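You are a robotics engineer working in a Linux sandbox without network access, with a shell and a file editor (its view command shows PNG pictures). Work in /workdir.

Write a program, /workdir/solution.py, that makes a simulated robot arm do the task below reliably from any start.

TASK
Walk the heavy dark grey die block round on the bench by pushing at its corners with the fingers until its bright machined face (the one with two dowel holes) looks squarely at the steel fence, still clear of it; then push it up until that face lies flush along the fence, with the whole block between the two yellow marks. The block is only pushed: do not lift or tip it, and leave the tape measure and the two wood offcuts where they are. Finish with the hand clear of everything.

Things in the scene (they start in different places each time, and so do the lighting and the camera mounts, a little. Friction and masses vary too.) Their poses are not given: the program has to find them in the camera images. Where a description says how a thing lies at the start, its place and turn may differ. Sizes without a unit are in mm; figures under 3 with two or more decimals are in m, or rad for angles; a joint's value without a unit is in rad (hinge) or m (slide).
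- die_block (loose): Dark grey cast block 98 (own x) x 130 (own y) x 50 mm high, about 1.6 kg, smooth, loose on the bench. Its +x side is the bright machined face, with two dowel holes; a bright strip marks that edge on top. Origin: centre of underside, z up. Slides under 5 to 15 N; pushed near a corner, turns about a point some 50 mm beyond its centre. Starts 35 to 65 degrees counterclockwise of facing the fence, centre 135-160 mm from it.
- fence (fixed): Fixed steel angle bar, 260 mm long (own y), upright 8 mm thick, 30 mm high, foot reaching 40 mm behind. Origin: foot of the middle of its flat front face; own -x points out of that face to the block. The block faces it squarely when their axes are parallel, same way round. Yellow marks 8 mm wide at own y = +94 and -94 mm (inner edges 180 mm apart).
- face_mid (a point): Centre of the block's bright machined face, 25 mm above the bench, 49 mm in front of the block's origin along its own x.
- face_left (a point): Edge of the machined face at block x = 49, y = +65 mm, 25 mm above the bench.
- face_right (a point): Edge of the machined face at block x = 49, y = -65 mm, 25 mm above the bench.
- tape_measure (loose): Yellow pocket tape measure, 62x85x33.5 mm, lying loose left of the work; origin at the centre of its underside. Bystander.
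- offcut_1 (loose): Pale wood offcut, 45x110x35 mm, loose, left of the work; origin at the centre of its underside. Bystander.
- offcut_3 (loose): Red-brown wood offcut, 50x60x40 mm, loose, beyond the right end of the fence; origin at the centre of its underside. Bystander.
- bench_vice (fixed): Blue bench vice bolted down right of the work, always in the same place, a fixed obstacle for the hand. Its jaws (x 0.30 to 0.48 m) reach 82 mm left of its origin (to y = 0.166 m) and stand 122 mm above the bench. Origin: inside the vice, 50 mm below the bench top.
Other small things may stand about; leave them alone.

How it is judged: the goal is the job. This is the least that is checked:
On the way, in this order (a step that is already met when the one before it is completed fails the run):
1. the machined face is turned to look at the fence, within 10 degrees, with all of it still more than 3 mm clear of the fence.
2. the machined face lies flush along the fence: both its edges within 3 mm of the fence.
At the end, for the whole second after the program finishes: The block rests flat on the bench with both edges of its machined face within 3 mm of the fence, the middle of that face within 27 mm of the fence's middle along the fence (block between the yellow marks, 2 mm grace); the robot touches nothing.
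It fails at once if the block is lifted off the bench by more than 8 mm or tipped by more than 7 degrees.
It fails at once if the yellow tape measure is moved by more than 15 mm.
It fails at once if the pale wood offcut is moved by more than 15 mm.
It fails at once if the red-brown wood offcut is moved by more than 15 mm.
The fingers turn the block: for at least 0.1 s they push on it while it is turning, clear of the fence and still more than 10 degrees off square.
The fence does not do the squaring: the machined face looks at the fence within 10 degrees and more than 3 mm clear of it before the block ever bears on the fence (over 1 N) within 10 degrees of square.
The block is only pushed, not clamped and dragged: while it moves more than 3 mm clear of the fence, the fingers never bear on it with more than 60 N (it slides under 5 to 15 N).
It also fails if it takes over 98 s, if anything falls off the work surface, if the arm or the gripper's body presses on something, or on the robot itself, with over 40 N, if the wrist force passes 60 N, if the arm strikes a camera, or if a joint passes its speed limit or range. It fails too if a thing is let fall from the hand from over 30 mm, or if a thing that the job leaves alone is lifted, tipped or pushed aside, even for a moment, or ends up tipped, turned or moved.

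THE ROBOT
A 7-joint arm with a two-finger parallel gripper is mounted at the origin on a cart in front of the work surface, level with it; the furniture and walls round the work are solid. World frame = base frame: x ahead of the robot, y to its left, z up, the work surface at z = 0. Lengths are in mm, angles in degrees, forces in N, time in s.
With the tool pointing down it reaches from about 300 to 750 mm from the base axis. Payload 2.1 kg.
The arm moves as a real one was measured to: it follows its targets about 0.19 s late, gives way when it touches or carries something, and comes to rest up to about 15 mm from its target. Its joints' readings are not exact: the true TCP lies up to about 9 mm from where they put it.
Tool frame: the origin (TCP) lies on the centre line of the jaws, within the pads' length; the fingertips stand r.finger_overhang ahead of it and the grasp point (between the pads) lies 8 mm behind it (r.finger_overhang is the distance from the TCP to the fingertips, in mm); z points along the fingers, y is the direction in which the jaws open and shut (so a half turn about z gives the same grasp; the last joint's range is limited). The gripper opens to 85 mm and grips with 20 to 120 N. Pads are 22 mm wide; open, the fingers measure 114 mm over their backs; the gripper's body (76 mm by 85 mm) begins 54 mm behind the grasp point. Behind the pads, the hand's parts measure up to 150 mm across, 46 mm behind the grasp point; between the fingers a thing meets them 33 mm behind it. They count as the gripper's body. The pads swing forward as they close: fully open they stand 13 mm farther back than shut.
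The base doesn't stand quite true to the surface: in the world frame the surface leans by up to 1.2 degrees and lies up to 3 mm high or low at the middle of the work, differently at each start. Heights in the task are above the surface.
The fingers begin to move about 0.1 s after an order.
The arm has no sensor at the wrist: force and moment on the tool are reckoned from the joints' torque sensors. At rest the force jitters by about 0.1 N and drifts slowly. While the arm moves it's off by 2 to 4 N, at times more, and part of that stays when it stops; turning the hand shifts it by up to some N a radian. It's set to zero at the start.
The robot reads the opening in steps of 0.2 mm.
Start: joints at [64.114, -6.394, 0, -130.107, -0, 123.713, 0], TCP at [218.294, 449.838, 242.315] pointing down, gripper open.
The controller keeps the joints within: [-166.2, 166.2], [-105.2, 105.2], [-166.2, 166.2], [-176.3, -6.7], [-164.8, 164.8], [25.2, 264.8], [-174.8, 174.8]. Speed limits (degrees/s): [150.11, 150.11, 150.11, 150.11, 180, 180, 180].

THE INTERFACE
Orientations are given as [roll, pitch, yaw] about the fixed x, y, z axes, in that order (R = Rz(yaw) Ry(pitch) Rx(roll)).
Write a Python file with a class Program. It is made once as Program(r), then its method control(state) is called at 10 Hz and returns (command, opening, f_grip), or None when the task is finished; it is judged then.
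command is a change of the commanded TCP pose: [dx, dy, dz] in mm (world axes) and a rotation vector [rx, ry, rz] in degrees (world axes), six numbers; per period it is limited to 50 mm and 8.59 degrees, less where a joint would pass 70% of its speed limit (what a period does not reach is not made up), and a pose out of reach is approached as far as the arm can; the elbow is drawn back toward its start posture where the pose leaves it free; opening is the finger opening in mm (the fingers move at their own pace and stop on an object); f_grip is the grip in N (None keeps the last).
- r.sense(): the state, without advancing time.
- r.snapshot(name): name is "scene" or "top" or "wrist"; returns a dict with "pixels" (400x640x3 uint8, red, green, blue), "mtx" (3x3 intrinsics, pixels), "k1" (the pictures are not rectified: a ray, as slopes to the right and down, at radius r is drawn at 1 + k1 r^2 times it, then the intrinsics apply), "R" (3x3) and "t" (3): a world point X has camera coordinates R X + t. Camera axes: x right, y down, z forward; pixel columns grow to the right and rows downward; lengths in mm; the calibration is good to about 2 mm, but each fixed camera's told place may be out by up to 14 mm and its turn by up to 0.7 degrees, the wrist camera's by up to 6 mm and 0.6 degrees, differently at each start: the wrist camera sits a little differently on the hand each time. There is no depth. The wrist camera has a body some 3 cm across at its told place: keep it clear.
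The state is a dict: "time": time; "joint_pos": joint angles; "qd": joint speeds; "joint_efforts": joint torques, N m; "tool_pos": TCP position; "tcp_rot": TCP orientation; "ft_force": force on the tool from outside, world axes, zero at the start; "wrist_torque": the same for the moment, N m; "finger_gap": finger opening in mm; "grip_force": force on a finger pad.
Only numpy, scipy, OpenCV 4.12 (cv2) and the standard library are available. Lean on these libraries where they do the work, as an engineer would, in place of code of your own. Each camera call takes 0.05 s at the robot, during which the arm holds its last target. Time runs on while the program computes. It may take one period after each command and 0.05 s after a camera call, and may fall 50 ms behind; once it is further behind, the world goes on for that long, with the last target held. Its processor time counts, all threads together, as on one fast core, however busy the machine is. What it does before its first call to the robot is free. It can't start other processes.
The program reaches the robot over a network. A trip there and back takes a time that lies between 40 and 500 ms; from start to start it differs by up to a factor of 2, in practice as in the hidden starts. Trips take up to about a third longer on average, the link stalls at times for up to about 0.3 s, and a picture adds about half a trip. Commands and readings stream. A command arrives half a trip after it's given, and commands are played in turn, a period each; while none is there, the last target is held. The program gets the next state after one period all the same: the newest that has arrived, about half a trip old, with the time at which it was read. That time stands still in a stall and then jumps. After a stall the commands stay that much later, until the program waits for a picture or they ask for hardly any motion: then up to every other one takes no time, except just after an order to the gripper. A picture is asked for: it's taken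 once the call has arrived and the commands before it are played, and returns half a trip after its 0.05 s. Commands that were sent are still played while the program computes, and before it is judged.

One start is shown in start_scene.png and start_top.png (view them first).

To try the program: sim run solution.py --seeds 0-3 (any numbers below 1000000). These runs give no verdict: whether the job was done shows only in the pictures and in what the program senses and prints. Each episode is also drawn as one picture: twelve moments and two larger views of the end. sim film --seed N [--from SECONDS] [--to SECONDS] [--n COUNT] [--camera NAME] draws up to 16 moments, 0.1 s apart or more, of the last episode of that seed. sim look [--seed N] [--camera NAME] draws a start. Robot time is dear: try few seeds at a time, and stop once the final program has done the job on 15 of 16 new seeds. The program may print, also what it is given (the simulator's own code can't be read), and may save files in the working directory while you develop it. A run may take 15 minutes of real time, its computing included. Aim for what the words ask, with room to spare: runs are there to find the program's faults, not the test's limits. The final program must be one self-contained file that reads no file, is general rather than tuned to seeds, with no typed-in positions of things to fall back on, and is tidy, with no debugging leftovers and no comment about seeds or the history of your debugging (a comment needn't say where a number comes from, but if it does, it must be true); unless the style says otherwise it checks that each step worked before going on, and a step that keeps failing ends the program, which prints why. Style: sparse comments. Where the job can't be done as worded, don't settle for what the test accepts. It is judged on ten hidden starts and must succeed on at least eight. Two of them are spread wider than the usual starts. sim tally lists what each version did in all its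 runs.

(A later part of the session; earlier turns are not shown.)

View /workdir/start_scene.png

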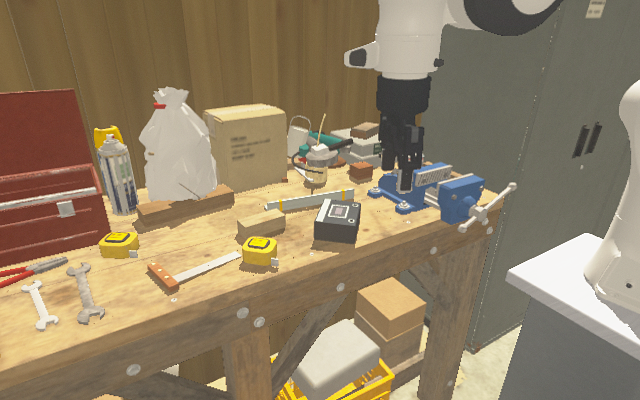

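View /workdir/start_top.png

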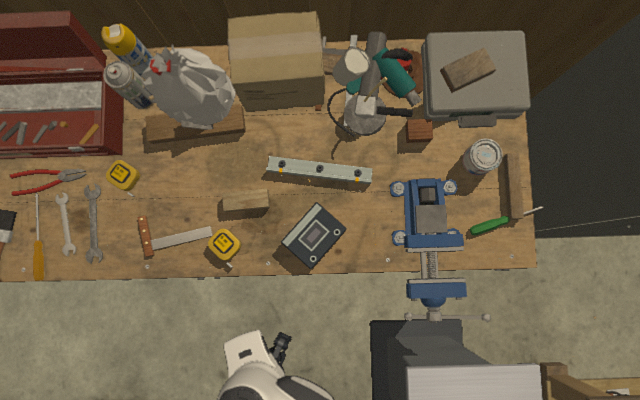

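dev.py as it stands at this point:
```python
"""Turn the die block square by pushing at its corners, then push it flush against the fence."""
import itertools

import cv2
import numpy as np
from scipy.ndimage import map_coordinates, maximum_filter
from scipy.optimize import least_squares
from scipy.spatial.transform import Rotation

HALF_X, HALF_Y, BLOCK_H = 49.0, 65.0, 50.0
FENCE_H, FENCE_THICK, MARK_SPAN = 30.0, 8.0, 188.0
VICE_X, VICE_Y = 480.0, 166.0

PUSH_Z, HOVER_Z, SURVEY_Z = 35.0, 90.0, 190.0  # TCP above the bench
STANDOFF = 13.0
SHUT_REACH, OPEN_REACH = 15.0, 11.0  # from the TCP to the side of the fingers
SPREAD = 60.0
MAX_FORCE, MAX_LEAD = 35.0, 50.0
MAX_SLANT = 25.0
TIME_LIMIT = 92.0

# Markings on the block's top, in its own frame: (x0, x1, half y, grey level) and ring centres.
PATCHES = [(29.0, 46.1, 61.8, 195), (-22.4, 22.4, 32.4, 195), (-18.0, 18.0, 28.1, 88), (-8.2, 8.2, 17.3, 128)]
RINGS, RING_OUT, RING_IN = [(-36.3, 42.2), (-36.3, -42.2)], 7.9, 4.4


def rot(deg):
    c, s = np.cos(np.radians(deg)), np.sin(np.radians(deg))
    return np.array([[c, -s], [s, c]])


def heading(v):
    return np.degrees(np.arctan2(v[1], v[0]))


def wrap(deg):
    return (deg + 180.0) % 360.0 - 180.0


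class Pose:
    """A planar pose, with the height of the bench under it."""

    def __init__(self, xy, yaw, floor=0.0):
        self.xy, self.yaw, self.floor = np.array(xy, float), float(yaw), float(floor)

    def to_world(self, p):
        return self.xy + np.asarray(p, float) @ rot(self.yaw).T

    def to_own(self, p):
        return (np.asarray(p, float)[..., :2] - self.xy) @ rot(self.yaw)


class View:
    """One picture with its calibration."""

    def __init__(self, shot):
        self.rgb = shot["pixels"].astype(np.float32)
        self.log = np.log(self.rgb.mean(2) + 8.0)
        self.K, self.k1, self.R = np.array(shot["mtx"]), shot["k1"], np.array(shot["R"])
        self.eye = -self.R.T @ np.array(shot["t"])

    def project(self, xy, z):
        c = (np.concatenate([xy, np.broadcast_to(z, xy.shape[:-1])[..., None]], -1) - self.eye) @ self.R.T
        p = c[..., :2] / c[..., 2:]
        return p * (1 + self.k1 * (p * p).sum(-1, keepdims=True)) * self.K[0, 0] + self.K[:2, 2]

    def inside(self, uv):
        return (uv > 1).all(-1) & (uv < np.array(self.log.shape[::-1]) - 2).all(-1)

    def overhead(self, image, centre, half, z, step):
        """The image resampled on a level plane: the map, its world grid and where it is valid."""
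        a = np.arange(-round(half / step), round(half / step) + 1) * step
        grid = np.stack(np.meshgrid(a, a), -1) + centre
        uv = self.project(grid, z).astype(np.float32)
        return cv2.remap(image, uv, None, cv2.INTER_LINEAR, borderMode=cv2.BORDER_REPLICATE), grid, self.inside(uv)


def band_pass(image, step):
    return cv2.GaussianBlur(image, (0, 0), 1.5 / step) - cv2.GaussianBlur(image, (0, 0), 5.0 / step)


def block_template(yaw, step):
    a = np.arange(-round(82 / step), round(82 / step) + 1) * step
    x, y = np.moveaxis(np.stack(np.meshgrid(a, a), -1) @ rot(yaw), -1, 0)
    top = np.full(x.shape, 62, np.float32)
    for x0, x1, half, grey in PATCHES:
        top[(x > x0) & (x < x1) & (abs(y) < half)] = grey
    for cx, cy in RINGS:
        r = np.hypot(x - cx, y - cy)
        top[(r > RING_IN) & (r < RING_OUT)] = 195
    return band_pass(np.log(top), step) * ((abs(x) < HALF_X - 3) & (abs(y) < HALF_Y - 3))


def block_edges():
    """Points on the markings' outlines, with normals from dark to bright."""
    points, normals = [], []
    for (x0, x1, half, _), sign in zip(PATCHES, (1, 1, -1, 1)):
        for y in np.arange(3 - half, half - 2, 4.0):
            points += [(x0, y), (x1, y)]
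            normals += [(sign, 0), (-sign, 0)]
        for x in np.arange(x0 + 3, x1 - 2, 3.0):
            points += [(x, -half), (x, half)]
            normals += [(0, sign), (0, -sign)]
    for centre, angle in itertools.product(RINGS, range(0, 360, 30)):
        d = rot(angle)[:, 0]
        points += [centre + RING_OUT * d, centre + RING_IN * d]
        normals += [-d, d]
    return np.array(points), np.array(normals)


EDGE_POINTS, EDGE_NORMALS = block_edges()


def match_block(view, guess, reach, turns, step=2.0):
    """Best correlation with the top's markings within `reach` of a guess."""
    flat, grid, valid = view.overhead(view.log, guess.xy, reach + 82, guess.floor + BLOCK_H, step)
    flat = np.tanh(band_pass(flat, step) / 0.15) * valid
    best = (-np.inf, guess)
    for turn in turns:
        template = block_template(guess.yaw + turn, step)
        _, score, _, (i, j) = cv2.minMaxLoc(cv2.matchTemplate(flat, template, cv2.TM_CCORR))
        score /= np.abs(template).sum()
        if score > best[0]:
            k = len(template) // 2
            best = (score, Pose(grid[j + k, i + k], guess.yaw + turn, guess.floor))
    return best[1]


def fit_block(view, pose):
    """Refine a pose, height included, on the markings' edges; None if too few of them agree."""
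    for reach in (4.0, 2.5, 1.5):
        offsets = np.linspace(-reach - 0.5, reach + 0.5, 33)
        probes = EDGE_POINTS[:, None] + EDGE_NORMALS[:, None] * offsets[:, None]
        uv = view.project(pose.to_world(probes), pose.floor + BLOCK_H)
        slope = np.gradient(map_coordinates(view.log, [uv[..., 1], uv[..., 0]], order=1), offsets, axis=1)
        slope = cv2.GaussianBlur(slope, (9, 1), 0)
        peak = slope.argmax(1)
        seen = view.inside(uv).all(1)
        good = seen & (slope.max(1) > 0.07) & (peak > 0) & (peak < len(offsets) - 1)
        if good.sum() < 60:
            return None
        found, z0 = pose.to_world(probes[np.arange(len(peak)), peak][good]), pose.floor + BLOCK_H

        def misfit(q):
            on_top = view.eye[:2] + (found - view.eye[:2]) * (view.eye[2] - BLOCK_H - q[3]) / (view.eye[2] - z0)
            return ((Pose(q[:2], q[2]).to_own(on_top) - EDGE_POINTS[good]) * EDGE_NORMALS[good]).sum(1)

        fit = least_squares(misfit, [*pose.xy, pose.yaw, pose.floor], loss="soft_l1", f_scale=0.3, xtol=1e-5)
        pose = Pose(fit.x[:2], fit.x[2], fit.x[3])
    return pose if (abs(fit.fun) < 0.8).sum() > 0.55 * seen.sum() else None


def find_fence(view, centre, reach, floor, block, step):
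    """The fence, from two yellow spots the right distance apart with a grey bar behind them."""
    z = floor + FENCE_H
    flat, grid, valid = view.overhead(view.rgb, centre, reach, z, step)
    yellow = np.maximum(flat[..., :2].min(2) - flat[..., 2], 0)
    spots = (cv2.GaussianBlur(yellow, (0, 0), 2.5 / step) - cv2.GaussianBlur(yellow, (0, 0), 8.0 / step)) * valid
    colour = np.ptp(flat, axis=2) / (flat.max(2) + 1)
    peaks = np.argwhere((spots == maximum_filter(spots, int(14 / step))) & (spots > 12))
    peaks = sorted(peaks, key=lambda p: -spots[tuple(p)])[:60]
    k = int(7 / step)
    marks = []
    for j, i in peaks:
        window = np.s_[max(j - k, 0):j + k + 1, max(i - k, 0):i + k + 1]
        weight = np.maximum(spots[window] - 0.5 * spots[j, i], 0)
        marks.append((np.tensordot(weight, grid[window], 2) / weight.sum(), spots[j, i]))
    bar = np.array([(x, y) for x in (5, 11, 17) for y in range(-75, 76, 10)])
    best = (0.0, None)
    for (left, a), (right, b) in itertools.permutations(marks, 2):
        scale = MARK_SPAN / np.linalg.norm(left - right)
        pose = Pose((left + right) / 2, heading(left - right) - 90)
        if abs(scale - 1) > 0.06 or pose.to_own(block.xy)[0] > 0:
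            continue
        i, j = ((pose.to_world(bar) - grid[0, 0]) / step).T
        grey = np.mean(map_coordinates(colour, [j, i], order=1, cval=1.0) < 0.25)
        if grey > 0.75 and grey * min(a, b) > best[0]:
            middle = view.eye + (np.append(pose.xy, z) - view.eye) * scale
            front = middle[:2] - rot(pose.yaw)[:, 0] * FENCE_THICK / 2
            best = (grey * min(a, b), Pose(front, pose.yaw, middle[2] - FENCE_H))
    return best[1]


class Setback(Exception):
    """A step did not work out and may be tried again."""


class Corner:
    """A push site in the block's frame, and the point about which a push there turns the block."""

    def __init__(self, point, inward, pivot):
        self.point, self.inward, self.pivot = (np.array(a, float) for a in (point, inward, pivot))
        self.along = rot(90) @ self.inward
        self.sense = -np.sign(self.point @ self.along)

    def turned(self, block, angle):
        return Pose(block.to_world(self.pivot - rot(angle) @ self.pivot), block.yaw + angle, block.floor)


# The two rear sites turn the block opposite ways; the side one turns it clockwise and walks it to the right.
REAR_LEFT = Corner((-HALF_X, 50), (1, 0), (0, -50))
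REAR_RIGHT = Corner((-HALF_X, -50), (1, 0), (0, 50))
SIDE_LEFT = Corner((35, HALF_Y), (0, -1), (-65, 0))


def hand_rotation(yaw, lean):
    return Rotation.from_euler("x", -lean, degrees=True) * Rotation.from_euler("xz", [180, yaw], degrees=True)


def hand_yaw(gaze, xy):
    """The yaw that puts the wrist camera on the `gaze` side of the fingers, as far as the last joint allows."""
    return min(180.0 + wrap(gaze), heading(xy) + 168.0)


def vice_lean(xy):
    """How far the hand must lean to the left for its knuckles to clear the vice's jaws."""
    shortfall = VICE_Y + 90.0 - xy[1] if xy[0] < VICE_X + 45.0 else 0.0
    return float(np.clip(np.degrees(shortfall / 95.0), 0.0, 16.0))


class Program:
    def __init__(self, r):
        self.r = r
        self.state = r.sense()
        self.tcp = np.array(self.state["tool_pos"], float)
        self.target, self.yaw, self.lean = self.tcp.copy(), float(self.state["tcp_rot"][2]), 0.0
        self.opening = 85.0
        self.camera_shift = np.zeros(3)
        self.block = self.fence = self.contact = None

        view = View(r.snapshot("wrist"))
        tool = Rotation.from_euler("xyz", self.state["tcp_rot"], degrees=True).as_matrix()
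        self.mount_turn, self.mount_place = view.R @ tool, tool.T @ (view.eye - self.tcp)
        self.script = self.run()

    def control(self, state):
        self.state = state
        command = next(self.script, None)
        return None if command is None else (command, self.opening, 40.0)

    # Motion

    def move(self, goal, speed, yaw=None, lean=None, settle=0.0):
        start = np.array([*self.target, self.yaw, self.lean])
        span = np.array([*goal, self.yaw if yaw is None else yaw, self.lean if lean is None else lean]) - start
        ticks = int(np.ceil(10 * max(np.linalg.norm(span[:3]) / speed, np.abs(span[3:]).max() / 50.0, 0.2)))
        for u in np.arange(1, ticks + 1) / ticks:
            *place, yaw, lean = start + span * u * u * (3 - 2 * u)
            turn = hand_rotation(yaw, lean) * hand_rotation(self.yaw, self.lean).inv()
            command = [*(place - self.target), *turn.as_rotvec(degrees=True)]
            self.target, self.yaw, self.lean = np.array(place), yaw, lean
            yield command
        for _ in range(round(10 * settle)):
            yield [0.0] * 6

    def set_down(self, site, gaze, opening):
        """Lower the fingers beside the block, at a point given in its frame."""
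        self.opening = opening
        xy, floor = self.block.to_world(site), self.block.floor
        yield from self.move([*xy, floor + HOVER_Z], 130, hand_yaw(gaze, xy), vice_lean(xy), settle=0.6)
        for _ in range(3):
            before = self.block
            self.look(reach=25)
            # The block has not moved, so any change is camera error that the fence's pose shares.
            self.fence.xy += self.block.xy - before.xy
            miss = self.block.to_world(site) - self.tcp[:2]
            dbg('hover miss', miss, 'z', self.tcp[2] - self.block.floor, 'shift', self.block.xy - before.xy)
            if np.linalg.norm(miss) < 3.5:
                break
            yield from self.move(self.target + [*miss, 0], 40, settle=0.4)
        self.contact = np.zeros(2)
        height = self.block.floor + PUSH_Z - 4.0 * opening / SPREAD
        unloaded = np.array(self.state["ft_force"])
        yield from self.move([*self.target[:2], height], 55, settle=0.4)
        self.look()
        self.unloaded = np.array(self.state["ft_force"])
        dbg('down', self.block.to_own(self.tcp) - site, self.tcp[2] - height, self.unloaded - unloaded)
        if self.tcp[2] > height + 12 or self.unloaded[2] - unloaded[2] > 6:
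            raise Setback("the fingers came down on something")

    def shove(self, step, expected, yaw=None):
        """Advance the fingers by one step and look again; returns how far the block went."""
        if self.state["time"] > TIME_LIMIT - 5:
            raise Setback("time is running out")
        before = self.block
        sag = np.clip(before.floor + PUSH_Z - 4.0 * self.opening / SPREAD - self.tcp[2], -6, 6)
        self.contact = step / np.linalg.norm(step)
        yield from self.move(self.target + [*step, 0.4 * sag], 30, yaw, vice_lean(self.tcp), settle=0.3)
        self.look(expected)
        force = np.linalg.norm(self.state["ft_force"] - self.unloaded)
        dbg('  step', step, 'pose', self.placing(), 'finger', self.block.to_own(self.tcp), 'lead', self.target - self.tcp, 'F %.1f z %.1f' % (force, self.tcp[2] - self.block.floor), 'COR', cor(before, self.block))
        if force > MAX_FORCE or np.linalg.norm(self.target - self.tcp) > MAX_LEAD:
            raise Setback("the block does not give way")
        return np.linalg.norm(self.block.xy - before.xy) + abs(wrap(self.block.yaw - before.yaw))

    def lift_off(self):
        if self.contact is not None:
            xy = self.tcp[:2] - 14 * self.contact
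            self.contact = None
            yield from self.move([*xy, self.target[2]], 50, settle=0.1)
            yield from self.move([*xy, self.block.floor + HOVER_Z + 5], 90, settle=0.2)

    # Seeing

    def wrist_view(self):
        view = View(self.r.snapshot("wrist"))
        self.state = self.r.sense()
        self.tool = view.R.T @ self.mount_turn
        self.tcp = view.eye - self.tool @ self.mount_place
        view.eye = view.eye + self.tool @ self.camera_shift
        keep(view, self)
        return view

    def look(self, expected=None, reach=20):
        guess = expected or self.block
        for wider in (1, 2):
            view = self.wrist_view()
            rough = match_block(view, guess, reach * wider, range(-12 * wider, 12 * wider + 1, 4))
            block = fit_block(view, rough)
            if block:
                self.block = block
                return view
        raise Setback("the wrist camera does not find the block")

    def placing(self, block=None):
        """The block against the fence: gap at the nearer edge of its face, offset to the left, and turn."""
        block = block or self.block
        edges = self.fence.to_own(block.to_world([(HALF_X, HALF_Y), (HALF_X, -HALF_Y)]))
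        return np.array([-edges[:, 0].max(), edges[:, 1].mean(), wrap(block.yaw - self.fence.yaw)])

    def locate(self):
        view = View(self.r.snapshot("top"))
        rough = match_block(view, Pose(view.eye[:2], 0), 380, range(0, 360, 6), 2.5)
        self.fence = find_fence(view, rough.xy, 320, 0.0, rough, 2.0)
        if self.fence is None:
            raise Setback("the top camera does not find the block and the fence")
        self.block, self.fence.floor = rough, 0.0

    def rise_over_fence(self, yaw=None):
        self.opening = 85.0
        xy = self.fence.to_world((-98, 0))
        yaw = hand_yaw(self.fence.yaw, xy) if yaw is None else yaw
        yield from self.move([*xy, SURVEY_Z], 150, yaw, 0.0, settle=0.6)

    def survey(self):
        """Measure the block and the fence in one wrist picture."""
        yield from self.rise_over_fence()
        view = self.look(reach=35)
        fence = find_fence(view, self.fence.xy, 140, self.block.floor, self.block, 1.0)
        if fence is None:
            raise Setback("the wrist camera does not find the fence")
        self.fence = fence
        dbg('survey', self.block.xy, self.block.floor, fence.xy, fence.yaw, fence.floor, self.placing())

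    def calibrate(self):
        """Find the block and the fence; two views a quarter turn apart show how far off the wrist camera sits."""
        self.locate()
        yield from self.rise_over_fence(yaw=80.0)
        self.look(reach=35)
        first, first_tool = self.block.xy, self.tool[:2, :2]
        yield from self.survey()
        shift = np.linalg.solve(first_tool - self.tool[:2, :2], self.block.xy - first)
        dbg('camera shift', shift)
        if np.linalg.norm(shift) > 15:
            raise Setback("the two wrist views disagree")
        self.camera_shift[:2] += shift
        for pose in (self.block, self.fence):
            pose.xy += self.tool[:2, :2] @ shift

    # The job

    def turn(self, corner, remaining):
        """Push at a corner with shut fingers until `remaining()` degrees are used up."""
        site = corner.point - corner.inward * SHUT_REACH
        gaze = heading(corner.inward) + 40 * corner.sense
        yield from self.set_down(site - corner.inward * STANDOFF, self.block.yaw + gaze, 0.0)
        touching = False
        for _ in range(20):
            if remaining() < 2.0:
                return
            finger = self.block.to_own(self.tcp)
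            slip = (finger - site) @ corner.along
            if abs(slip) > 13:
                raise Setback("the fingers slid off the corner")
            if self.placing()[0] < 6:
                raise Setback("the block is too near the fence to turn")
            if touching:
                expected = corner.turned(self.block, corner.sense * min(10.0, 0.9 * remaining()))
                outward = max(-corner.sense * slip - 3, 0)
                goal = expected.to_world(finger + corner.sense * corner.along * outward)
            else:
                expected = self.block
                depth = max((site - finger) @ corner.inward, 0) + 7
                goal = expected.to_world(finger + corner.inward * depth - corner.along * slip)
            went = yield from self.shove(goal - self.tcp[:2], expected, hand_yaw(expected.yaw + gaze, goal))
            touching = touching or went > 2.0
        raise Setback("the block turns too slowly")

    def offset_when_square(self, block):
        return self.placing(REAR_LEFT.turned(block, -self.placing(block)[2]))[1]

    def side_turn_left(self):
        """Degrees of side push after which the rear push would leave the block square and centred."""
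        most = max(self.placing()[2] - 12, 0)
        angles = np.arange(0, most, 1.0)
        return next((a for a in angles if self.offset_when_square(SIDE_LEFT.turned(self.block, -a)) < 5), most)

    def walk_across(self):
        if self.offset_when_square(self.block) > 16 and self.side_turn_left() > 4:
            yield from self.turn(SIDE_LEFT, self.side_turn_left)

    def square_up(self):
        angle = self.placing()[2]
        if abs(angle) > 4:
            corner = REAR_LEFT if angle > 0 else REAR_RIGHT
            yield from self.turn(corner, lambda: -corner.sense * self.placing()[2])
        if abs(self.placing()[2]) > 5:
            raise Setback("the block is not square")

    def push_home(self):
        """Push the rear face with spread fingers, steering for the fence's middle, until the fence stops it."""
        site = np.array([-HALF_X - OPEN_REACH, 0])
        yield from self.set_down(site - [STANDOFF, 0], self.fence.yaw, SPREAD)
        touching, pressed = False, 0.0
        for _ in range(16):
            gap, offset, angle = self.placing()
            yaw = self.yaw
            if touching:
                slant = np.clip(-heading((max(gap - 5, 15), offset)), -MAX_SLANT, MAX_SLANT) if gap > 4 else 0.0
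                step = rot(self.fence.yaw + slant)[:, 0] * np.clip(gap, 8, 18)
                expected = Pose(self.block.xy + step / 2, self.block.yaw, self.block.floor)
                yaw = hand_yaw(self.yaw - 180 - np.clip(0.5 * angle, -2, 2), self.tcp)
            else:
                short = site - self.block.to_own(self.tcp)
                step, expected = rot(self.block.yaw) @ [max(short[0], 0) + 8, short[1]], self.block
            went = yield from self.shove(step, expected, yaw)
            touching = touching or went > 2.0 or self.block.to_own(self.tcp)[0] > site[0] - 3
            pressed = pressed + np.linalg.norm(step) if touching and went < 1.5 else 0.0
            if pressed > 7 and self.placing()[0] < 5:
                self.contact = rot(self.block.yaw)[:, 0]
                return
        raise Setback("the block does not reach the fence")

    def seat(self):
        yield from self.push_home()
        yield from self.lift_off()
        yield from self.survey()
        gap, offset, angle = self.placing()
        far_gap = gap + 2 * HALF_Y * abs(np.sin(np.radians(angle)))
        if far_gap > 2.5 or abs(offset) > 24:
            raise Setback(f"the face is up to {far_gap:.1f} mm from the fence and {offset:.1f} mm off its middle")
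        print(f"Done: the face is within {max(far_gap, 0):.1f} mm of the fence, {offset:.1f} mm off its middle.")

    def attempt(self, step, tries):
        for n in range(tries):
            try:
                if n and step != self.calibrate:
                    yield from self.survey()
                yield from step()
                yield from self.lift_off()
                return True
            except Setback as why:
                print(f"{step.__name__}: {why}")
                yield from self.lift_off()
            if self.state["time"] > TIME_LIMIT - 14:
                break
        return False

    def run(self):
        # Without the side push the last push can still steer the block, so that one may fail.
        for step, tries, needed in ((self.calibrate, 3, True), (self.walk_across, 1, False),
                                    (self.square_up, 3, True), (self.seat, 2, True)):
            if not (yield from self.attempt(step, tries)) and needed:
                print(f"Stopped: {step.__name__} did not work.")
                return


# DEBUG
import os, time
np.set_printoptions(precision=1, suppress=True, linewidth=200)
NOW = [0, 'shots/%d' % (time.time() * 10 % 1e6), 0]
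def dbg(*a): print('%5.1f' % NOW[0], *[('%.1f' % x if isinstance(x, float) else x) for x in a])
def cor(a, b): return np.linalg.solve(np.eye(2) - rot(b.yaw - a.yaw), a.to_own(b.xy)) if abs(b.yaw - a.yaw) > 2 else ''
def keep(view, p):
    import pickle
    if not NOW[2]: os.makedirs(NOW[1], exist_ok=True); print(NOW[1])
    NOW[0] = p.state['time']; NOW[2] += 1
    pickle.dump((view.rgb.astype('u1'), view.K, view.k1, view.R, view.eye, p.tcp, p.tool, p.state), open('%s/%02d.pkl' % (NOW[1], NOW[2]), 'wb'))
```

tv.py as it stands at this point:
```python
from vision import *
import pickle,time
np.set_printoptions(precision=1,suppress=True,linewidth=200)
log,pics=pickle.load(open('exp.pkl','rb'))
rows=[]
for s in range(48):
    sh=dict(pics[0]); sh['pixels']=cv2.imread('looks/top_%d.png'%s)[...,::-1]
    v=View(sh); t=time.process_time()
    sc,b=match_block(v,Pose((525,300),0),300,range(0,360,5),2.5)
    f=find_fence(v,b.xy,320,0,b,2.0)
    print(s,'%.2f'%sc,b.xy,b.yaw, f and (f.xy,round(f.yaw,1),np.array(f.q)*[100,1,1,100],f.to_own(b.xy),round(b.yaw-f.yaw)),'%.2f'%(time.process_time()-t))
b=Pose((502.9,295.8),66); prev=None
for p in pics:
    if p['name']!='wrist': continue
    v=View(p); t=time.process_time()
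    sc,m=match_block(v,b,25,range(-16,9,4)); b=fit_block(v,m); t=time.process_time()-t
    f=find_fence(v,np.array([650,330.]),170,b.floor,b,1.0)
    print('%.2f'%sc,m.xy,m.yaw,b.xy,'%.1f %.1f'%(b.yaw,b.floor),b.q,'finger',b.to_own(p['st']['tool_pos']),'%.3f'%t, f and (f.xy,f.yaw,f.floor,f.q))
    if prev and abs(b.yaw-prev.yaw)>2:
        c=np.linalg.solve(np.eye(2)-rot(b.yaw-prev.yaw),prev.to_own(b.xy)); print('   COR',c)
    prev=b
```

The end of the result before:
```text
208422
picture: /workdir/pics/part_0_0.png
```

```bash
cd /workdir; python3 - <<'E'
v=open('dev.py').read()
def rep(a,b):
    global v
    assert a in v,a
    v=v.replace(a,b)
rep("15.0, 11.0  #","13.5, 11.0  #")
rep("(1, 0), (0, -50))","(1, 0), (0, -46))"); rep("(1, 0), (0, 50))","(1, 0), (0, 46))")
rep("VICE_X, VICE_Y = 480.0, 166.0\n","VICE_X, VICE_Y, VICE_FOOT_Y = 480.0, 166.0, 200.0\n")
rep('''        """Degrees of side push after which the rear push would leave the block square and centred."""
        most = max(self.placing()[2] - 12, 0)
        angles = np.arange(0, most, 1.0)
        return next((a for a in angles if self.offset_when_square(SIDE_LEFT.turned(self.block, -a)) < 5), most)
''','''        """Degrees of side push after which the rear push would leave the block centred, room permitting."""
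        for angle in range(90):
            block = SIDE_LEFT.turned(self.block, -angle)
            gap, _, turn = self.placing(block)
            by_vice = block.to_world((-HALF_X, -HALF_Y))[1] < VICE_FOOT_Y + 12
            if self.offset_when_square(block) < 5 or turn < 12 or gap < 25 or by_vice:
                break
        return angle
''')
rep("touching, pressed = False, 0.0\n","touching, moved, pressed = False, False, 0.0\n")
rep('''            touching = touching or went > 2.0 or self.block.to_own(self.tcp)[0] > site[0] - 3
            pressed = pressed + np.linalg.norm(step) if touching and went < 1.5 else 0.0
            if pressed > 7 and self.placing()[0] < 5:
''','''            moved = moved or went > 2.0
            pressed = pressed + np.linalg.norm(step) if touching and went < 1.5 else 0.0
            touching = touching or moved or self.block.to_own(self.tcp)[0] > site[0] - 3
            # The arm gives way, so a block that has not moved yet needs a longer press.
            if pressed > (7 if moved else 15) and self.placing()[0] < 10:
''')
rep('''        for n in range(tries):
            try:
                if n and step != self.calibrate:
                    yield from self.survey()
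''','''        for _ in range(tries):
            try:
                if self.unsure and step != self.calibrate:
                    yield from self.survey()
''')
rep('''                print(f"{step.__name__}: {why}")
''','''                print(f"{step.__name__}: {why}")
                self.unsure = True
''')
rep("        self.fence = fence\n","        self.fence, self.unsure = fence, False\n")
rep("self.block = self.fence = self.contact = None\n","self.block = self.fence = self.contact = None\n        self.unsure = False\n")
rep("    return pose if (abs","    dbg('        fit', (abs(fit.fun) < 0.8).sum(), seen.sum()) if (abs(fit.fun) < 0.8).sum() < 0.85 * seen.sum() or seen.sum() < 130 else 0\n    return pose if (abs")
rep("'shots/%d' % (time.time() * 10 % 1e6)","'shots/%d' % len(os.listdir('shots'))")
rep("if not NOW[2]: os.makedirs(NOW[1], exist_ok=True); print(NOW[1])","if not NOW[2]: NOW[1] = 'shots/%d' % (view.K[0, 0] * 1000); os.makedirs(NOW[1], exist_ok=True); print(NOW[1])")
open('dev.py','w').write(v)
E
for s in 46 23 7 20; do sim run dev.py --seeds $s-$s; done
```

```text
seed 46: ran (35.45 s, 0.13 s of it while the program computed)
  peaks (forces smoothed over 0.04 s; joint_speed as a share of its limit): {'wrist_N': 9.36, 'joint_speed': 0.4}
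  printed:
    shots/336356
      7.1 survey [529.2 273.7] -4.2 [666.4 297. ] 3.2 1.9 [57.2 25.8 57.7]
      7.1 camera shift [3.  0.2]
      9.2 hover miss [-2.1  2.1] z 80.0 shift [-2.3  4. ]
     10.9 down [-5.9 -0.8] -0.7 [-0.6 -1.4 -0.3]
     12.3   step [11.7 23.2] pose [55.9 26.5 55.8] finger [-65.  50.] lead [ 8.9  5.7 -0.2] F 3.1 z 35.1 COR [-24.  -50.6]
     13.6   step [ 0.7 20.2] pose [48.1 26.6 46.4] finger [-63.4  48.8] lead [3.5 7.1 5.7] F 4.1 z 29.5 COR [-19.8 -56.3]
     14.8   step [ 4.  19.5] pose [46.1 25.5 38.2] finger [-62.4  50.4] lead [5.6 9.  5.5] F 2.3 z 31.9 COR [  1.7 -40. ]
     16.1   step [ 7.1 18.7] pose [45.3 22.7 28.8] finger [-61.9  50.7] lead [ 6.8 10.   2.4] F 2.7 z 36.2 COR [  2.1 -40.2]
     17.3   step [10.1 17.3] pose [47.5 17.3 16.6] finger [-61.5  50.2] lead [6.1 6.3 2.4] F 2.8 z 35.8 COR [  6.7 -35.9]
     18.6   step [13.5 14.6] pose [50.8 10.5  5.9] finger [-61.7  50.5] lead [6.9 4.8 2.2] F 3.3 z 35.7 COR [  3.8 -38.4]
     19.6   step [8.2 6.7] pose [53.   6.2  0.4] finger [-61.7  50.6] lead [7.2 4.2 1.9] F 3.4 z 35.6 COR [  2.7 -39.6]
     22.7 hover miss [ 0.  -1.8] z 84.5 shift [ 0.6 -0.6]
     24.5 down [-5.1 -1.2] -0.9 [-0.3 -0.   0.6]
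     26.0   step [26.   2.7] pose [53.3  5.7 -0.5] finger [-59.4   0.2] lead [12.3  1.3 -0.2] F 5.4 z 31.6 COR 
     27.2   step [18.  -1.1] pose [37.   6.2 -0.2] finger [-59.4   0.1] lead [13.7 -0.7 -0.3] F 5.6 z 31.4 COR 
     28.5   step [17.8 -2.4] pose [19.5  4.5  0.1] finger [-59.4   0.1] lead [13.8 -1.8 -0.5] F 4.5 z 31.4 COR 
     29.8   step [17.5 -4.2] pose [2.6 0.5 0.1] finger [-59.4  -0.1] lead [14.2 -2.8 -0.6] F 5.7 z 31.3 COR 
     30.6   step [8.  0.4] pose [2.4 0.4 0.1] finger [-59.5  -0.2] lead [22.2 -2.2 -0.7] F 8.6 z 31.2 COR 
     34.1 survey [613.9 296.4] -1.4 [663.4 297.1] 3.3 2.9 [ 0.2  2.  -0.2]
    Done: the face is within 0.7 mm of the fence, 2.0 mm off its middle.
seed 46 drawn, picture: /workdir/pics/film_5_46.png
1 run
seed 23: ran (46.31 s, 0.1 s of it while the program computed)
  peaks (forces smoothed over 0.04 s; joint_speed as a share of its limit): {'wrist_N': 12.06, 'joint_speed': 0.44}
  printed:
    shots/336356
      6.6 survey [483.6 409.3] 2.1 [624.7 371.8] -8.9 8.0 [65.6 47.5 41. ]
      6.6 camera shift [-4.   2.4]
      9.5 hover miss [3.6 6. ] z 86.8 shift [0.2 0.4]
     10.4 hover miss [-0.7 -1.1] z 86.6 shift [-0.1 -0.1]
     12.2 down [0.4 0.2] 0.0 [-0.7  0.3  0.7]
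     13.7   step [ 10.6 -17.2] pose [66.1 47.3 41.3] finger [38.5 80.5] lead [ 6.3 -3.7 -0.3] F 3.3 z 35.4 COR 
     14.7   step [ 1.9 -9.5] pose [65.6 44.3 38.9] finger [38.  80.2] lead [  3.7 -11.5  -0.3] F 5.5 z 35.4 COR [-45.1  -2.2]
     16.1   step [ 20.2 -10.4] pose [65.7 21.6 28.7] finger [37.9 80.2] lead [ 6.  -5.6 -1. ] F 3.9 z 35.8 COR [-86.8  26.7]
     20.4 hover miss [0.9 1.1] z 84.0 shift [1.2 3. ]
     22.1 down [-5.4 -6.5] -1.1 [ 1.1 -0.3  0.9]
     23.6   step [21.7 14.7] pose [66.6 20.8 26.4] finger [-63.9  47.3] lead [ 7.1  6.4 -0.1] F 4.2 z 35.1 COR [ -2.3 -35.3]
     25.0   step [13.5 14.4] pose [67.9 15.4 15.7] finger [-64.   47.4] lead [ 7.3  5.2 -0.2] F 4.1 z 35.1 COR [  2.9 -39.6]
     26.3   step [15.9 11.7] pose [71.   8.4  5.1] finger [-64.   47.5] lead [ 7.6  3.9 -0.3] F 4.3 z 35.1 COR [  3.4 -39.4]
     27.4   step [8.  4.3] pose [73.1  4.9  0.3] finger [-64.   47.6] lead [ 7.9  3.1 -0.4] F 3.1 z 35.1 COR [  4.8 -38.1]
     30.6 hover miss [-0.5 -0.5] z 84.4 shift [0.3 0.8]
     32.4 down [-3.3 -4.9] -0.9 [-1.2 -0.8  0.2]
     34.0   step [24.8  1.2] pose [72.7  4.6 -0.7] finger [-61.5  -2.8] lead [13.2  3.4 -0.5] F 5.5 z 31.5 COR 
     35.3   step [17.6 -4. ] pose [57.7  7.2 -0.4] finger [-61.4  -2.8] lead [15.3 -0.2 -0.7] F 5.8 z 31.4 COR 
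     36.6   step [17.3 -5.1] pose [40.2  7.2 -0. ] finger [-61.4  -2.8] lead [15.  -2.1 -0.9] F 6.0 z 31.3 COR 
     37.9   step [16.9 -6.3] pose [22.3  5.2  0.1] finger [-61.4  -2.8] lead [14.6 -3.4 -1.1] F 5.2 z 31.1 COR 
     39.3   step [16.2 -7.8] pose [4.9 1.5 0.1] finger [-61.4  -2.8] lead [14.2 -4.8 -1.2] F 5.4 z 31.0 COR 
     40.3   step [ 7.7 -2. ] pose [3.3 1.1 0. ] finger [-61.5  -2.8] lead [20.3 -6.3 -1.3] F 7.7 z 31.1 COR 
     41.2   step [ 7.9 -1.2] pose [ 2.9  1.  -0. ] finger [-61.6  -3. ] lead [28.  -7.4 -1.2] F 11.5 z 31.0 COR 
     44.9 survey [580.8 384.4] 5.5 [629.2 373.1] -8.9 8.4 [ 0.4  3.6 -0.1]
    Done: the face is within 0.7 mm of the fence, 3.6 mm off its middle.
seed 23 drawn, picture: /workdir/pics/film_6_23.png
1 run
seed 7: ran (45.35 s, 0.1 s of it while the program computed)
  peaks (forces smoothed over 0.04 s; joint_speed as a share of its limit): {'wrist_N': 10.01, 'joint_speed': 0.44}
  printed:
    shots/336356
      6.6 survey [501.2 373.4] -1.7 [652.9 343.1] -5.9 3.6 [73.1 56.6 59.4]
      6.6 camera shift [-2.8 -0.4]
      8.9 hover miss [1.2 4.9] z 86.2 shift [0.8 2.5]
      9.8 hover miss [1.1 4.9] z 86.2 shift [-0.  0.]
     10.6 hover miss [ 1.  -0.4] z 87.0 shift [ 0.1 -0. ]
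     12.4 down [-0.7  1.8] 0.3 [ 0.7 -0.5  0.7]
     13.8   step [ 18.  -12.3] pose [73.5 56.  59.3] finger [36.1 80.1] lead [10.   1.3 -1.3] F 3.8 z 36.2 COR 
     14.6   step [ 6.3 -6. ] pose [70.  51.2 56.3] finger [35.2 79.8] lead [ 9.7 -2.2 -1.8] F 4.4 z 36.4 COR [-85.6  23.3]
     16.0   step [22.2 -2.4] pose [62.3 37.9 44.4] finger [35.6 79.8] lead [ 6.9 -3.5 -2. ] F 4.8 z 36.0 COR [-52.7  -0.5]
     17.2   step [17.3 -5.4] pose [59.9 25.9 35.2] finger [35.8 79.9] lead [ 5.7 -5.  -2.5] F 3.5 z 36.3 COR [-49.8  -1.6]
     21.4 hover miss [0.1 1. ] z 84.5 shift [0.3 3.1]
     23.2 down [-6.1 -5. ] -0.7 [ 0.3 -0.3  0.1]
     24.7   step [20.3 17.2] pose [60.1 25.4 32.9] finger [-63.6  47.5] lead [ 6.9  6.1 -0.3] F 4.6 z 35.3 COR [ -9.3 -43.5]
     25.9   step [11.  16.4] pose [59.5 20.9 22.2] finger [-63.6  47.7] lead [ 6.7  5.3 -0.8] F 3.7 z 35.4 COR [ -0.5 -42.5]
     27.2   step [13.8 14.1] pose [61.2 14.8 11.7] finger [-63.6  47.9] lead [ 6.9  4.3 -1. ] F 3.4 z 35.2 COR [  1.4 -41.1]
     28.4   step [16.2 11.3] pose [64.6  7.1  1.2] finger [-63.7  48.2] lead [ 7.1  3.1 -1. ] F 3.0 z 35.0 COR [  1.9 -40.8]
     31.6 hover miss [-0.9 -0.7] z 84.6 shift [-0.   0.6]
     33.4 down [-3.8 -4.3] -1.0 [0.  0.3 0.2]
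     34.8   step [25.1  2.2] pose [65.1  6.5 -0.1] finger [-61.5  -2.2] lead [13.1  2.8 -0.6] F 6.4 z 31.6 COR 
     36.1   step [17.6 -3.8] pose [48.1  8.3  0.1] finger [-61.4  -2.3] lead [13.4 -0.5 -0.9] F 6.2 z 31.5 COR 
     37.3   step [17.2 -5.2] pose [30.1  6.7  0.2] finger [-61.3  -2.2] lead [13.  -2.  -1.1] F 4.8 z 31.4 COR 
     38.6   step [16.8 -6.4] pose [12.5  3.1  0.2] finger [-61.3  -2.2] lead [12.7 -3.2 -1.2] F 6.4 z 31.3 COR 
     39.7   step [11.9 -3.8] pose [2.5 1.2 0.3] finger [-61.4  -2.2] lead [15.1 -3.8 -1.3] F 7.2 z 31.3 COR 
     40.5   step [ 8.  -0.8] pose [2.3 1.1 0.3] finger [-61.5  -2.3] lead [22.9 -4.4 -1.8] F 10.3 z 31.6 COR 
     44.0 survey [607.  352.2] 0.9 [655.8 341.9] -5.9 3.7 [0.5 5.3 0.1]
    Done: the face is within 0.7 mm of the fence, 5.3 mm off its middle.
seed 7 drawn, picture: /workdir/pics/film_7_7.png
1 run
seed 20: ran (37.63 s, 0.25 s of it while the program computed)
  peaks (forces smoothed over 0.04 s; joint_speed as a share of its limit): {'wrist_N': 11.09, 'joint_speed': 0.4}
  printed:
    shots/336356
      7.0 survey [489.2 277.9] -0.4 [640.1 296. ] 0.8 4.3 [71.2 28.1 64. ]
      7.0 camera shift [-2.3  1.2]
      9.2 hover miss [-0.6  3.1] z 83.1 shift [-0.9  4.6]
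     10.9 down [-8.   0.6] -0.6 [-0.1  0.7  0.6]
     12.5   step [12.3 25.1] pose [69.2 29.4 61.7] finger [-67.2  50.2] lead [ 9.8  7.7 -0.4] F 6.4 z 35.2 COR [-22.3 -51.5]
     13.8   step [-0.9 20.4] pose [60.6 31.  52.4] finger [-65.2  49.5] lead [4.6 8.3 4.7] F 6.1 z 30.0 COR [-19.6 -56.4]
     15.1   step [ 2.6 20. ] pose [57.5 30.4 43.5] finger [-64.1  50.7] lead [5.6 9.6 4.3] F 4.1 z 32.4 COR [ -0.9 -40. ]
     16.4   step [ 6.  19.3] pose [56.2 28.5 34.4] finger [-63.6  51.1] lead [ 7.3 11.1  2.9] F 4.1 z 34.8 COR [  2.6 -38.1]
     17.7   step [ 9.  18.1] pose [57.5 23.8 21.8] finger [-63.2  50.3] lead [6.5 7.3 3.3] F 4.4 z 34.3 COR [  6.2 -35.1]
     19.0   step [12.7 15.6] pose [60.  17.5 11.1] finger [-63.3  50.7] lead [7.4 6.  3.6] F 4.2 z 34.2 COR [  2.4 -37.6]
     20.3   step [15.4 13. ] pose [63.9  9.4  0.4] finger [-63.4  50.8] lead [7.6 4.9 3.8] F 5.4 z 34.3 COR [  1.5 -38.9]
     23.5 hover miss [-0.  -0.9] z 84.6 shift [0.3 0.5]
     25.4 down [-5.1 -3. ] -0.9 [-0.8  0.4 -0. ]
     26.9   step [26.   3.5] pose [63.7  8.9 -0.5] finger [-61.4   0.8] lead [14.1  0.8 -0.7] F 5.9 z 31.8 COR 
     28.2   step [17.8 -2.4] pose [48.2  9.  -0.3] finger [-61.5   0.7] lead [16.3 -1.7 -1.1] F 6.9 z 31.7 COR 
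     29.5   step [17.7 -3.4] pose [30.6  7.3  0. ] finger [-61.4   0.7] lead [16.  -3.  -1.5] F 7.3 z 31.6 COR 
     30.8   step [17.4 -4.6] pose [13.3  3.9  0.1] finger [-61.4   0.7] lead [16.1 -4.3 -1.9] F 7.7 z 31.5 COR 
     31.9   step [12.9 -3.2] pose [1.3 1.  0. ] finger [-61.4   0.5] lead [16.9 -4.7 -2.2] F 7.7 z 31.4 COR 
     32.8   step [8.  0.1] pose [1.2 0.9 0. ] finger [-61.6   0.5] lead [24.9 -4.5 -2.3] F 11.0 z 31.3 COR 
     36.3 survey [593.  300.9] 1.4 [642.6 296.9] 0.8 4.7 [ 0.5  4.6 -0.1]
    Done: the face is within 0.6 mm of the fence, 4.6 mm off its middle.
seed 20 drawn, picture: /workdir/pics/film_8_20.png
1 run
```

```bash
cd /workdir; sim film --seed 46 --from 9.5 --to 16 --n 6 --camera wrist
cat dev.py > stress.py; cat >> stress.py <<'E'
Base=Program
class Program(Base):
    n=0; k=0
    def walk_across(self):
        yield from ()
    def shove(self,*a):
        w=yield from Base.shove(self,*a); self.n+=1
        if self.n==4: raise Setback('injected')
        return w
    def seat(self):
        yield from Base.seat(self); self.k+=1
        if self.k==1: raise Setback('injected')
E
sim run stress.py --seeds 7-7
```

```text
picture: /workdir/pics/part_1_46.png
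seed 7: ran (57.25 s, 0.1 s of it while the program computed)
  peaks (forces smoothed over 0.04 s; joint_speed as a share of its limit): {'wrist_N': 13.04, 'joint_speed': 0.39}
  printed:
    shots/336356
      6.6 survey [501.2 373.4] -1.7 [652.9 343.1] -5.9 3.6 [73.1 56.6 59.4]
      6.6 camera shift [-2.8 -0.4]
      8.7 hover miss [-0.8  2.6] z 81.5 shift [-0.9  4.9]
     10.4 down [-8.4 -2.1] -1.1 [-0.8  1.5  0.3]
     12.1   step [15.  24.1] pose [72.4 57.6 58.2] finger [-63.6  48.8] lead [ 7.7  7.3 -0. ] F 5.0 z 35.1 COR 
     13.4   step [ 3.1 19.7] pose [66.2 58.4 47.9] finger [-63.6  48.8] lead [ 6.4  7.3 -0.5] F 4.5 z 35.2 COR [ -7.  -47.8]
     14.6   step [ 6.5 18.8] pose [63.  56.8 37.2] finger [-63.6  48.7] lead [ 6.2  6.8 -0.8] F 4.1 z 35.2 COR [ -1.4 -42.5]
     15.9   step [ 9.9 17.3] pose [62.  53.2 26.6] finger [-63.6  48.9] lead [ 6.4  5.9 -0.9] F 3.9 z 35.0 COR [  0.6 -40.9]
    square_up: injected
     19.4 survey [523.6 388.3] -1.1 [655.7 341.9] -5.9 3.8 [63.5 54.1 26.2]
     21.5 hover miss [0.7 2.7] z 81.8 shift [0.5 3.9]
     23.2 down [-5.7 -5.6] -0.7 [0.5 0.3 0.1]
     24.6   step [22.1 14.3] pose [63.7 53.6 24.7] finger [-63.7  51.4] lead [ 9.4  2.4 -0.5] F 4.2 z 35.7 COR 
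     25.9   step [13.9 14.8] pose [63.3 46.6 14.1] finger [-63.6  51.4] lead [ 7.9  2.9 -1.1] F 3.5 z 35.9 COR [ -7.9 -47. ]
     27.2   step [16.3 12. ] pose [66.  38.2  3.3] finger [-63.7  51.6] lead [ 7.2  2.6 -1.4] F 3.4 z 35.6 COR [ -3.  -42.5]
     28.0   step [5.3 2.9] pose [67.3 35.8  0.3] finger [-63.7  51.9] lead [ 7.6  2.1 -1.4] F 3.0 z 35.3 COR [  2.  -38.3]
     31.2 hover miss [-1.1 -0.5] z 84.6 shift [-0.1  0.7]
     32.9 down [-3.4 -4.8] -1.0 [-0.7  0.   1.4]
     34.4   step [24.8  2.3] pose [66.8 35.9 -0.3] finger [-61.5  -2.5] lead [12.9  3.9 -0.5] F 6.1 z 31.5 COR 
     35.7   step [15.4 -9.3] pose [51.3 35.7  0.4] finger [-61.3  -2.4] lead [13.  -2.3 -0.6] F 5.2 z 31.3 COR 
     36.9   step [15.4 -9.3] pose [34.1 30.   0.4] finger [-61.3  -2.4] lead [11.9 -4.1 -0.6] F 5.0 z 31.2 COR 
     38.2   step [15.4 -9.3] pose [17.8 22.9  0.2] finger [-61.3  -2.4] lead [11.7 -4.8 -0.6] F 4.8 z 31.1 COR 
     39.4   step [15.3 -9.1] pose [ 2.1 15.7  0.3] finger [-61.4  -2.4] lead [12.3 -5.  -0.6] F 4.5 z 31.1 COR 
     40.2   step [ 8.  -0.8] pose [ 1.9 15.6  0.3] finger [-61.4  -2.5] lead [20.1 -5.7 -1. ] F 8.7 z 31.4 COR 
     43.8 survey [608.1 364.6] 0.9 [655.6 341.8] -5.9 3.7 [ 0.6 17.7 -0. ]
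    Done: the face is within 0.6 mm of the fence, 17.7 mm off its middle.
    seat: injected
     44.9 survey [608.1 364.6] 0.9 [655.6 341.9] -5.9 3.6 [ 0.6 17.8  0. ]
     46.5 hover miss [0.8 5.6] z 84.0 shift [-0.9  2. ]
     47.4 hover miss [1.5 2.3] z 85.2 shift [0.1 0. ]
     49.2 down [-1.2 -3.6] -1.0 [0.1 0.3 1.2]
     50.6   step [22.4  1.3] pose [ 0.8 18.4  0.3] finger [-61.5   3.4] lead [12.8  2.6 -0.7] F 5.9 z 31.9 COR 
     51.4   step [ 8.  -0.8] pose [ 0.6 18.3  0.3] finger [-61.6   3.3] lead [20.6  1.9 -0.9] F 9.5 z 31.7 COR 
     52.3   step [ 8.  -0.8] pose [ 0.4 18.2  0.3] finger [-61.6   3.3] lead [28.4  1.2 -1.1] F 13.5 z 31.7 COR 
     55.9 survey [608.1 364.7] 0.7 [655.6 341.9] -5.9 3.7 [ 0.4 17.9  0.1]
    Done: the face is within 0.7 mm of the fence, 17.9 mm off its middle.
seed 7 drawn, picture: /workdir/pics/film_9_7.png
1 run
```

View /workdir/pics/part_1_46.png

View /workdir/pics/film_6_23.png

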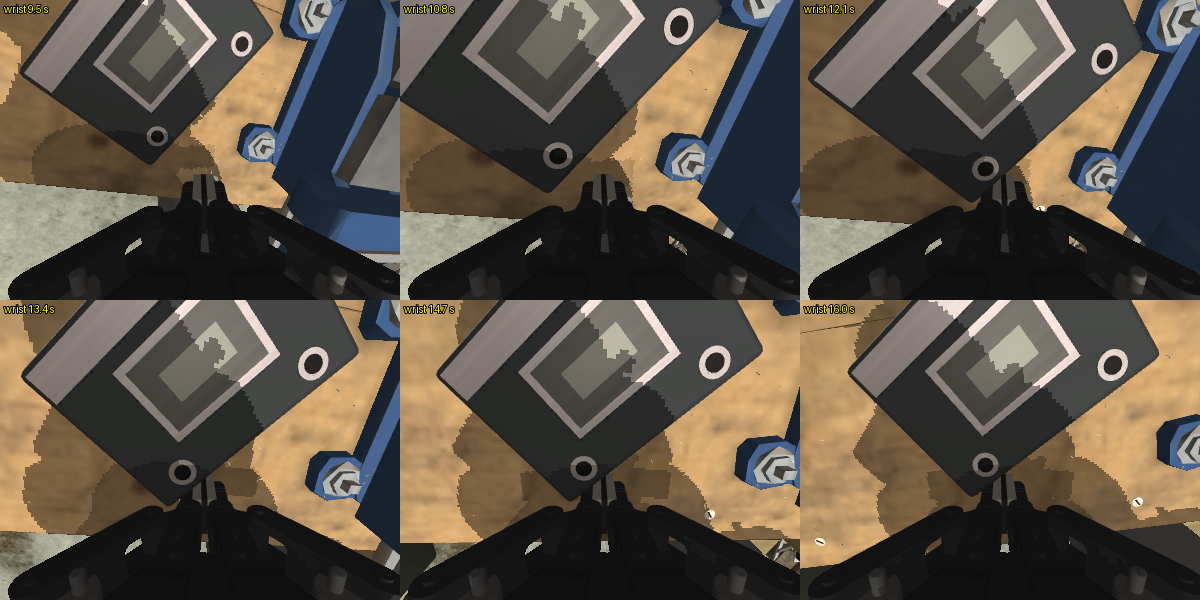

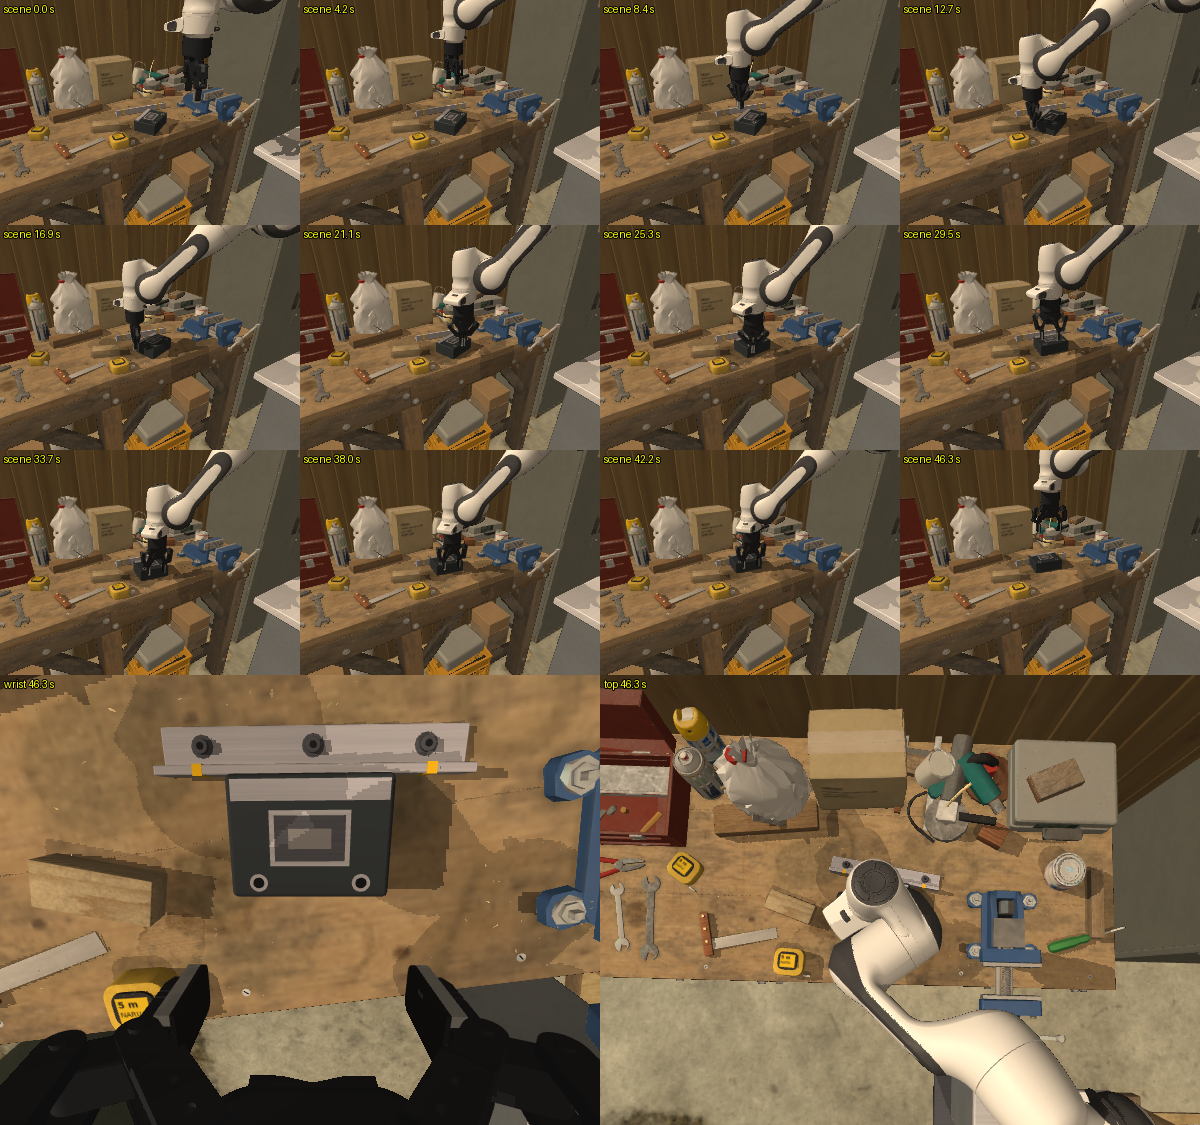

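```bash
cd /workdir; python3 - <<'E'
import re
v=open('dev.py').read()
def rep(a,b):
    global v
    assert a in v,a
    v=v.replace(a,b)
rep("(spots > 12)","(spots > 8)")
rep("        if fence is None:\n            raise Setback(\"the wrist","        if fence is None or np.linalg.norm(fence.xy - self.fence.xy) > 50:\n            raise Setback(\"the wrist")
rep("TIME_LIMIT = 92.0\n","LAST_PUSH, LAST_TRY = 88.0, 78.0  # seconds after which neither is begun\n")
rep("TIME_LIMIT - 5","LAST_PUSH"); rep("TIME_LIMIT - 14","LAST_TRY")
rep("self.block = self.fence = self.contact = None\n","self.block = self.fence = self.contact = self.tool = self.unloaded = None\n")
open('dev.py','w').write(v)
s=v.split('\n\n# DEBUG')[0]
s=''.join(l for l in s.splitlines(True) if not re.match(r'\s*(dbg|keep)\(',l))
open('solution.py','w').write(s.rstrip()+'\n')
E
for s in $(seq 48 119); do p=$(sim look --seed $s --camera top | sed 's/picture: //'); mv $p looks/top_$s.png; done
cat > tv.py <<'E'
from solution import *
import pickle
log,pics=pickle.load(open('exp.pkl','rb'))
rows=[]
for s in range(120):
    sh=dict(pics[0]); sh['pixels']=cv2.imread('looks/top_%d.png'%s)[...,::-1]
    v=View(sh); b=match_block(v,Pose(v.eye[:2],0),380,range(0,360,6),2.5); f=find_fence(v,b.xy,320,0,b,2.0)
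    if f is None: print('FAIL',s); continue
    uv=v.project(f.to_world([(11,y) for y in range(-75,76,10)]),30).round().astype(int); c=v.rgb[uv[:,1],uv[:,0]]
    rows.append([*b.xy,*f.xy,f.yaw,*f.to_own(b.xy),wrap(b.yaw-f.yaw),100*np.median(np.ptp(c,axis=1)/c.max(1))])
rows=np.array(rows); np.set_printoptions(precision=1,suppress=True); print(rows.min(0),rows.max(0),sep='\n')
E
python3 tv.py
cat dev.py > stress.py; cat >> stress.py <<'E'
Base=Program
class Program(Base):
    def walk_across(self):
        yield from self.turn(REAR_LEFT, lambda: self.placing()[2]+10)
E
sim run stress.py --seeds 3-3
```

```text
[ 461.2  261.3  609.5  283.   -11.5 -161.4  -20.    32.4    0.9]
[ 551.2  458.8  692.6  442.7   11.4 -133.1   19.    65.6   19. ]
seed 3: ran (46.02 s, 0.3 s of it while the program computed)
  peaks (forces smoothed over 0.04 s; joint_speed as a share of its limit): {'wrist_N': 11.36, 'joint_speed': 0.42}
  printed:
    shots/336356
      6.9 survey [481.1 290.7] -7.3 [640.8 299. ] 2.0 1.4 [80.7 28.5 39.5]
      6.9 camera shift [-2.1  0.7]
      9.2 hover miss [-1.9  3.6] z 80.3 shift [-0.6  3.9]
     10.1 hover miss [ 1.4 -0.7] z 80.2 shift [0.1 0.1]
     11.8 down [-6.2  1.1] -0.9 [-0.8  0.  -0.2]
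     13.2   step [20.2 16.7] pose [80.7 28.6 39. ] finger [-62.9  50.4] lead [9.6 6.4 0.2] F 4.9 z 35.0 COR 
     14.5   step [ 7.2 18.8] pose [78.2 24.9 28.4] finger [-62.9  50.3] lead [ 8.5  6.4 -0.2] F 4.3 z 35.2 COR [ -5.2 -45.2]
     15.9   step [10.5 17.1] pose [78.4 19.3 17.7] finger [-62.9  50.3] lead [ 8.1  5.9 -0.6] F 4.1 z 35.3 COR [ -2.2 -42.4]
     17.2   step [13.4 14.9] pose [81.2 11.9  6.7] finger [-62.9  50.3] lead [ 7.9  4.7 -0.9] F 3.7 z 35.2 COR [  1.  -39.7]
     18.4   step [16. 12.] pose [76.8  3.3 -4. ] finger [-63.   50.5] lead [ 8.1  3.4 -1.1] F 3.4 z 35.1 COR [  2.  -38.8]
     19.4   step [9.5 5.2] pose [67.1 -1.7 -9.7] finger [-63.1  50.8] lead [ 8.4  2.5 -1.1] F 4.7 z 35.0 COR [  3.1 -37.4]
     23.2 hover miss [ 0.7 -0.4] z 85.0 shift [0.3 1.5]
     24.9 down [-5.3 -3.7] -0.8 [-1.2 -0.7  0.3]
     26.4   step [25.6  0.3] pose [67.9 -1.1 -9.4] finger [-63.  -49.5] lead [13.   0.2  0. ] F 5.1 z 35.2 COR 
     27.3   step [ 7.4 -1.5] pose [67.3  1.6 -6.7] finger [-62.9 -48.7] lead [15.   0.4 -0.2] F 5.4 z 35.2 COR [-20.9  68.2]
     28.3   step [ 9.8 -6.9] pose [68.6  7.4 -0. ] finger [-62.4 -46.9] lead [12.8 -1.1 -0.4] F 5.1 z 35.3 COR [-3.8 51.2]
     31.2 hover miss [3.1 2.1] z 87.5 shift [ 1.2 -0.5]
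     32.0 hover miss [-0.3  0.8] z 88.5 shift [-0.  -0.1]
     33.8 down [-3.3 -3.3] -0.3 [-0.7 -0.  -0.7]
     35.2   step [24.1  4.1] pose [68.8  7.6  0.1] finger [-61.3   0.6] lead [14.6  5.8 -0.3] F 6.4 z 31.2 COR 
     36.5   step [17.9 -1.5] pose [51.3  8.9 -0.4] finger [-61.3   0.5] lead [15.5  1.5 -0.7] F 7.4 z 31.1 COR 
     37.8   step [17.8 -2.8] pose [33.9  8.2 -0.1] finger [-61.3   0.5] lead [15.4 -0.5 -0.9] F 5.6 z 31.0 COR 
     39.0   step [17.5 -4.3] pose [16.4  5.2  0.1] finger [-61.3   0.5] lead [15.3 -2.2 -1.1] F 6.3 z 30.8 COR 
     40.2   step [15.6 -4.8] pose [3.5 2.  0.2] finger [-61.3   0.5] lead [18.1 -3.9 -1.2] F 8.6 z 30.8 COR 
     41.0   step [8.  0.3] pose [3.3 1.9 0.2] finger [-61.5   0.4] lead [26.  -3.5 -1.2] F 12.7 z 30.9 COR 
     44.7 survey [593.1 302.8] -2.5 [643.1 299.5] 2.0 1.5 [ 0.7  5.  -0.1]
    Done: the face is within 0.9 mm of the fence, 5.0 mm off its middle.
seed 3 drawn, picture: /workdir/pics/film_10_3.png
1 run
```

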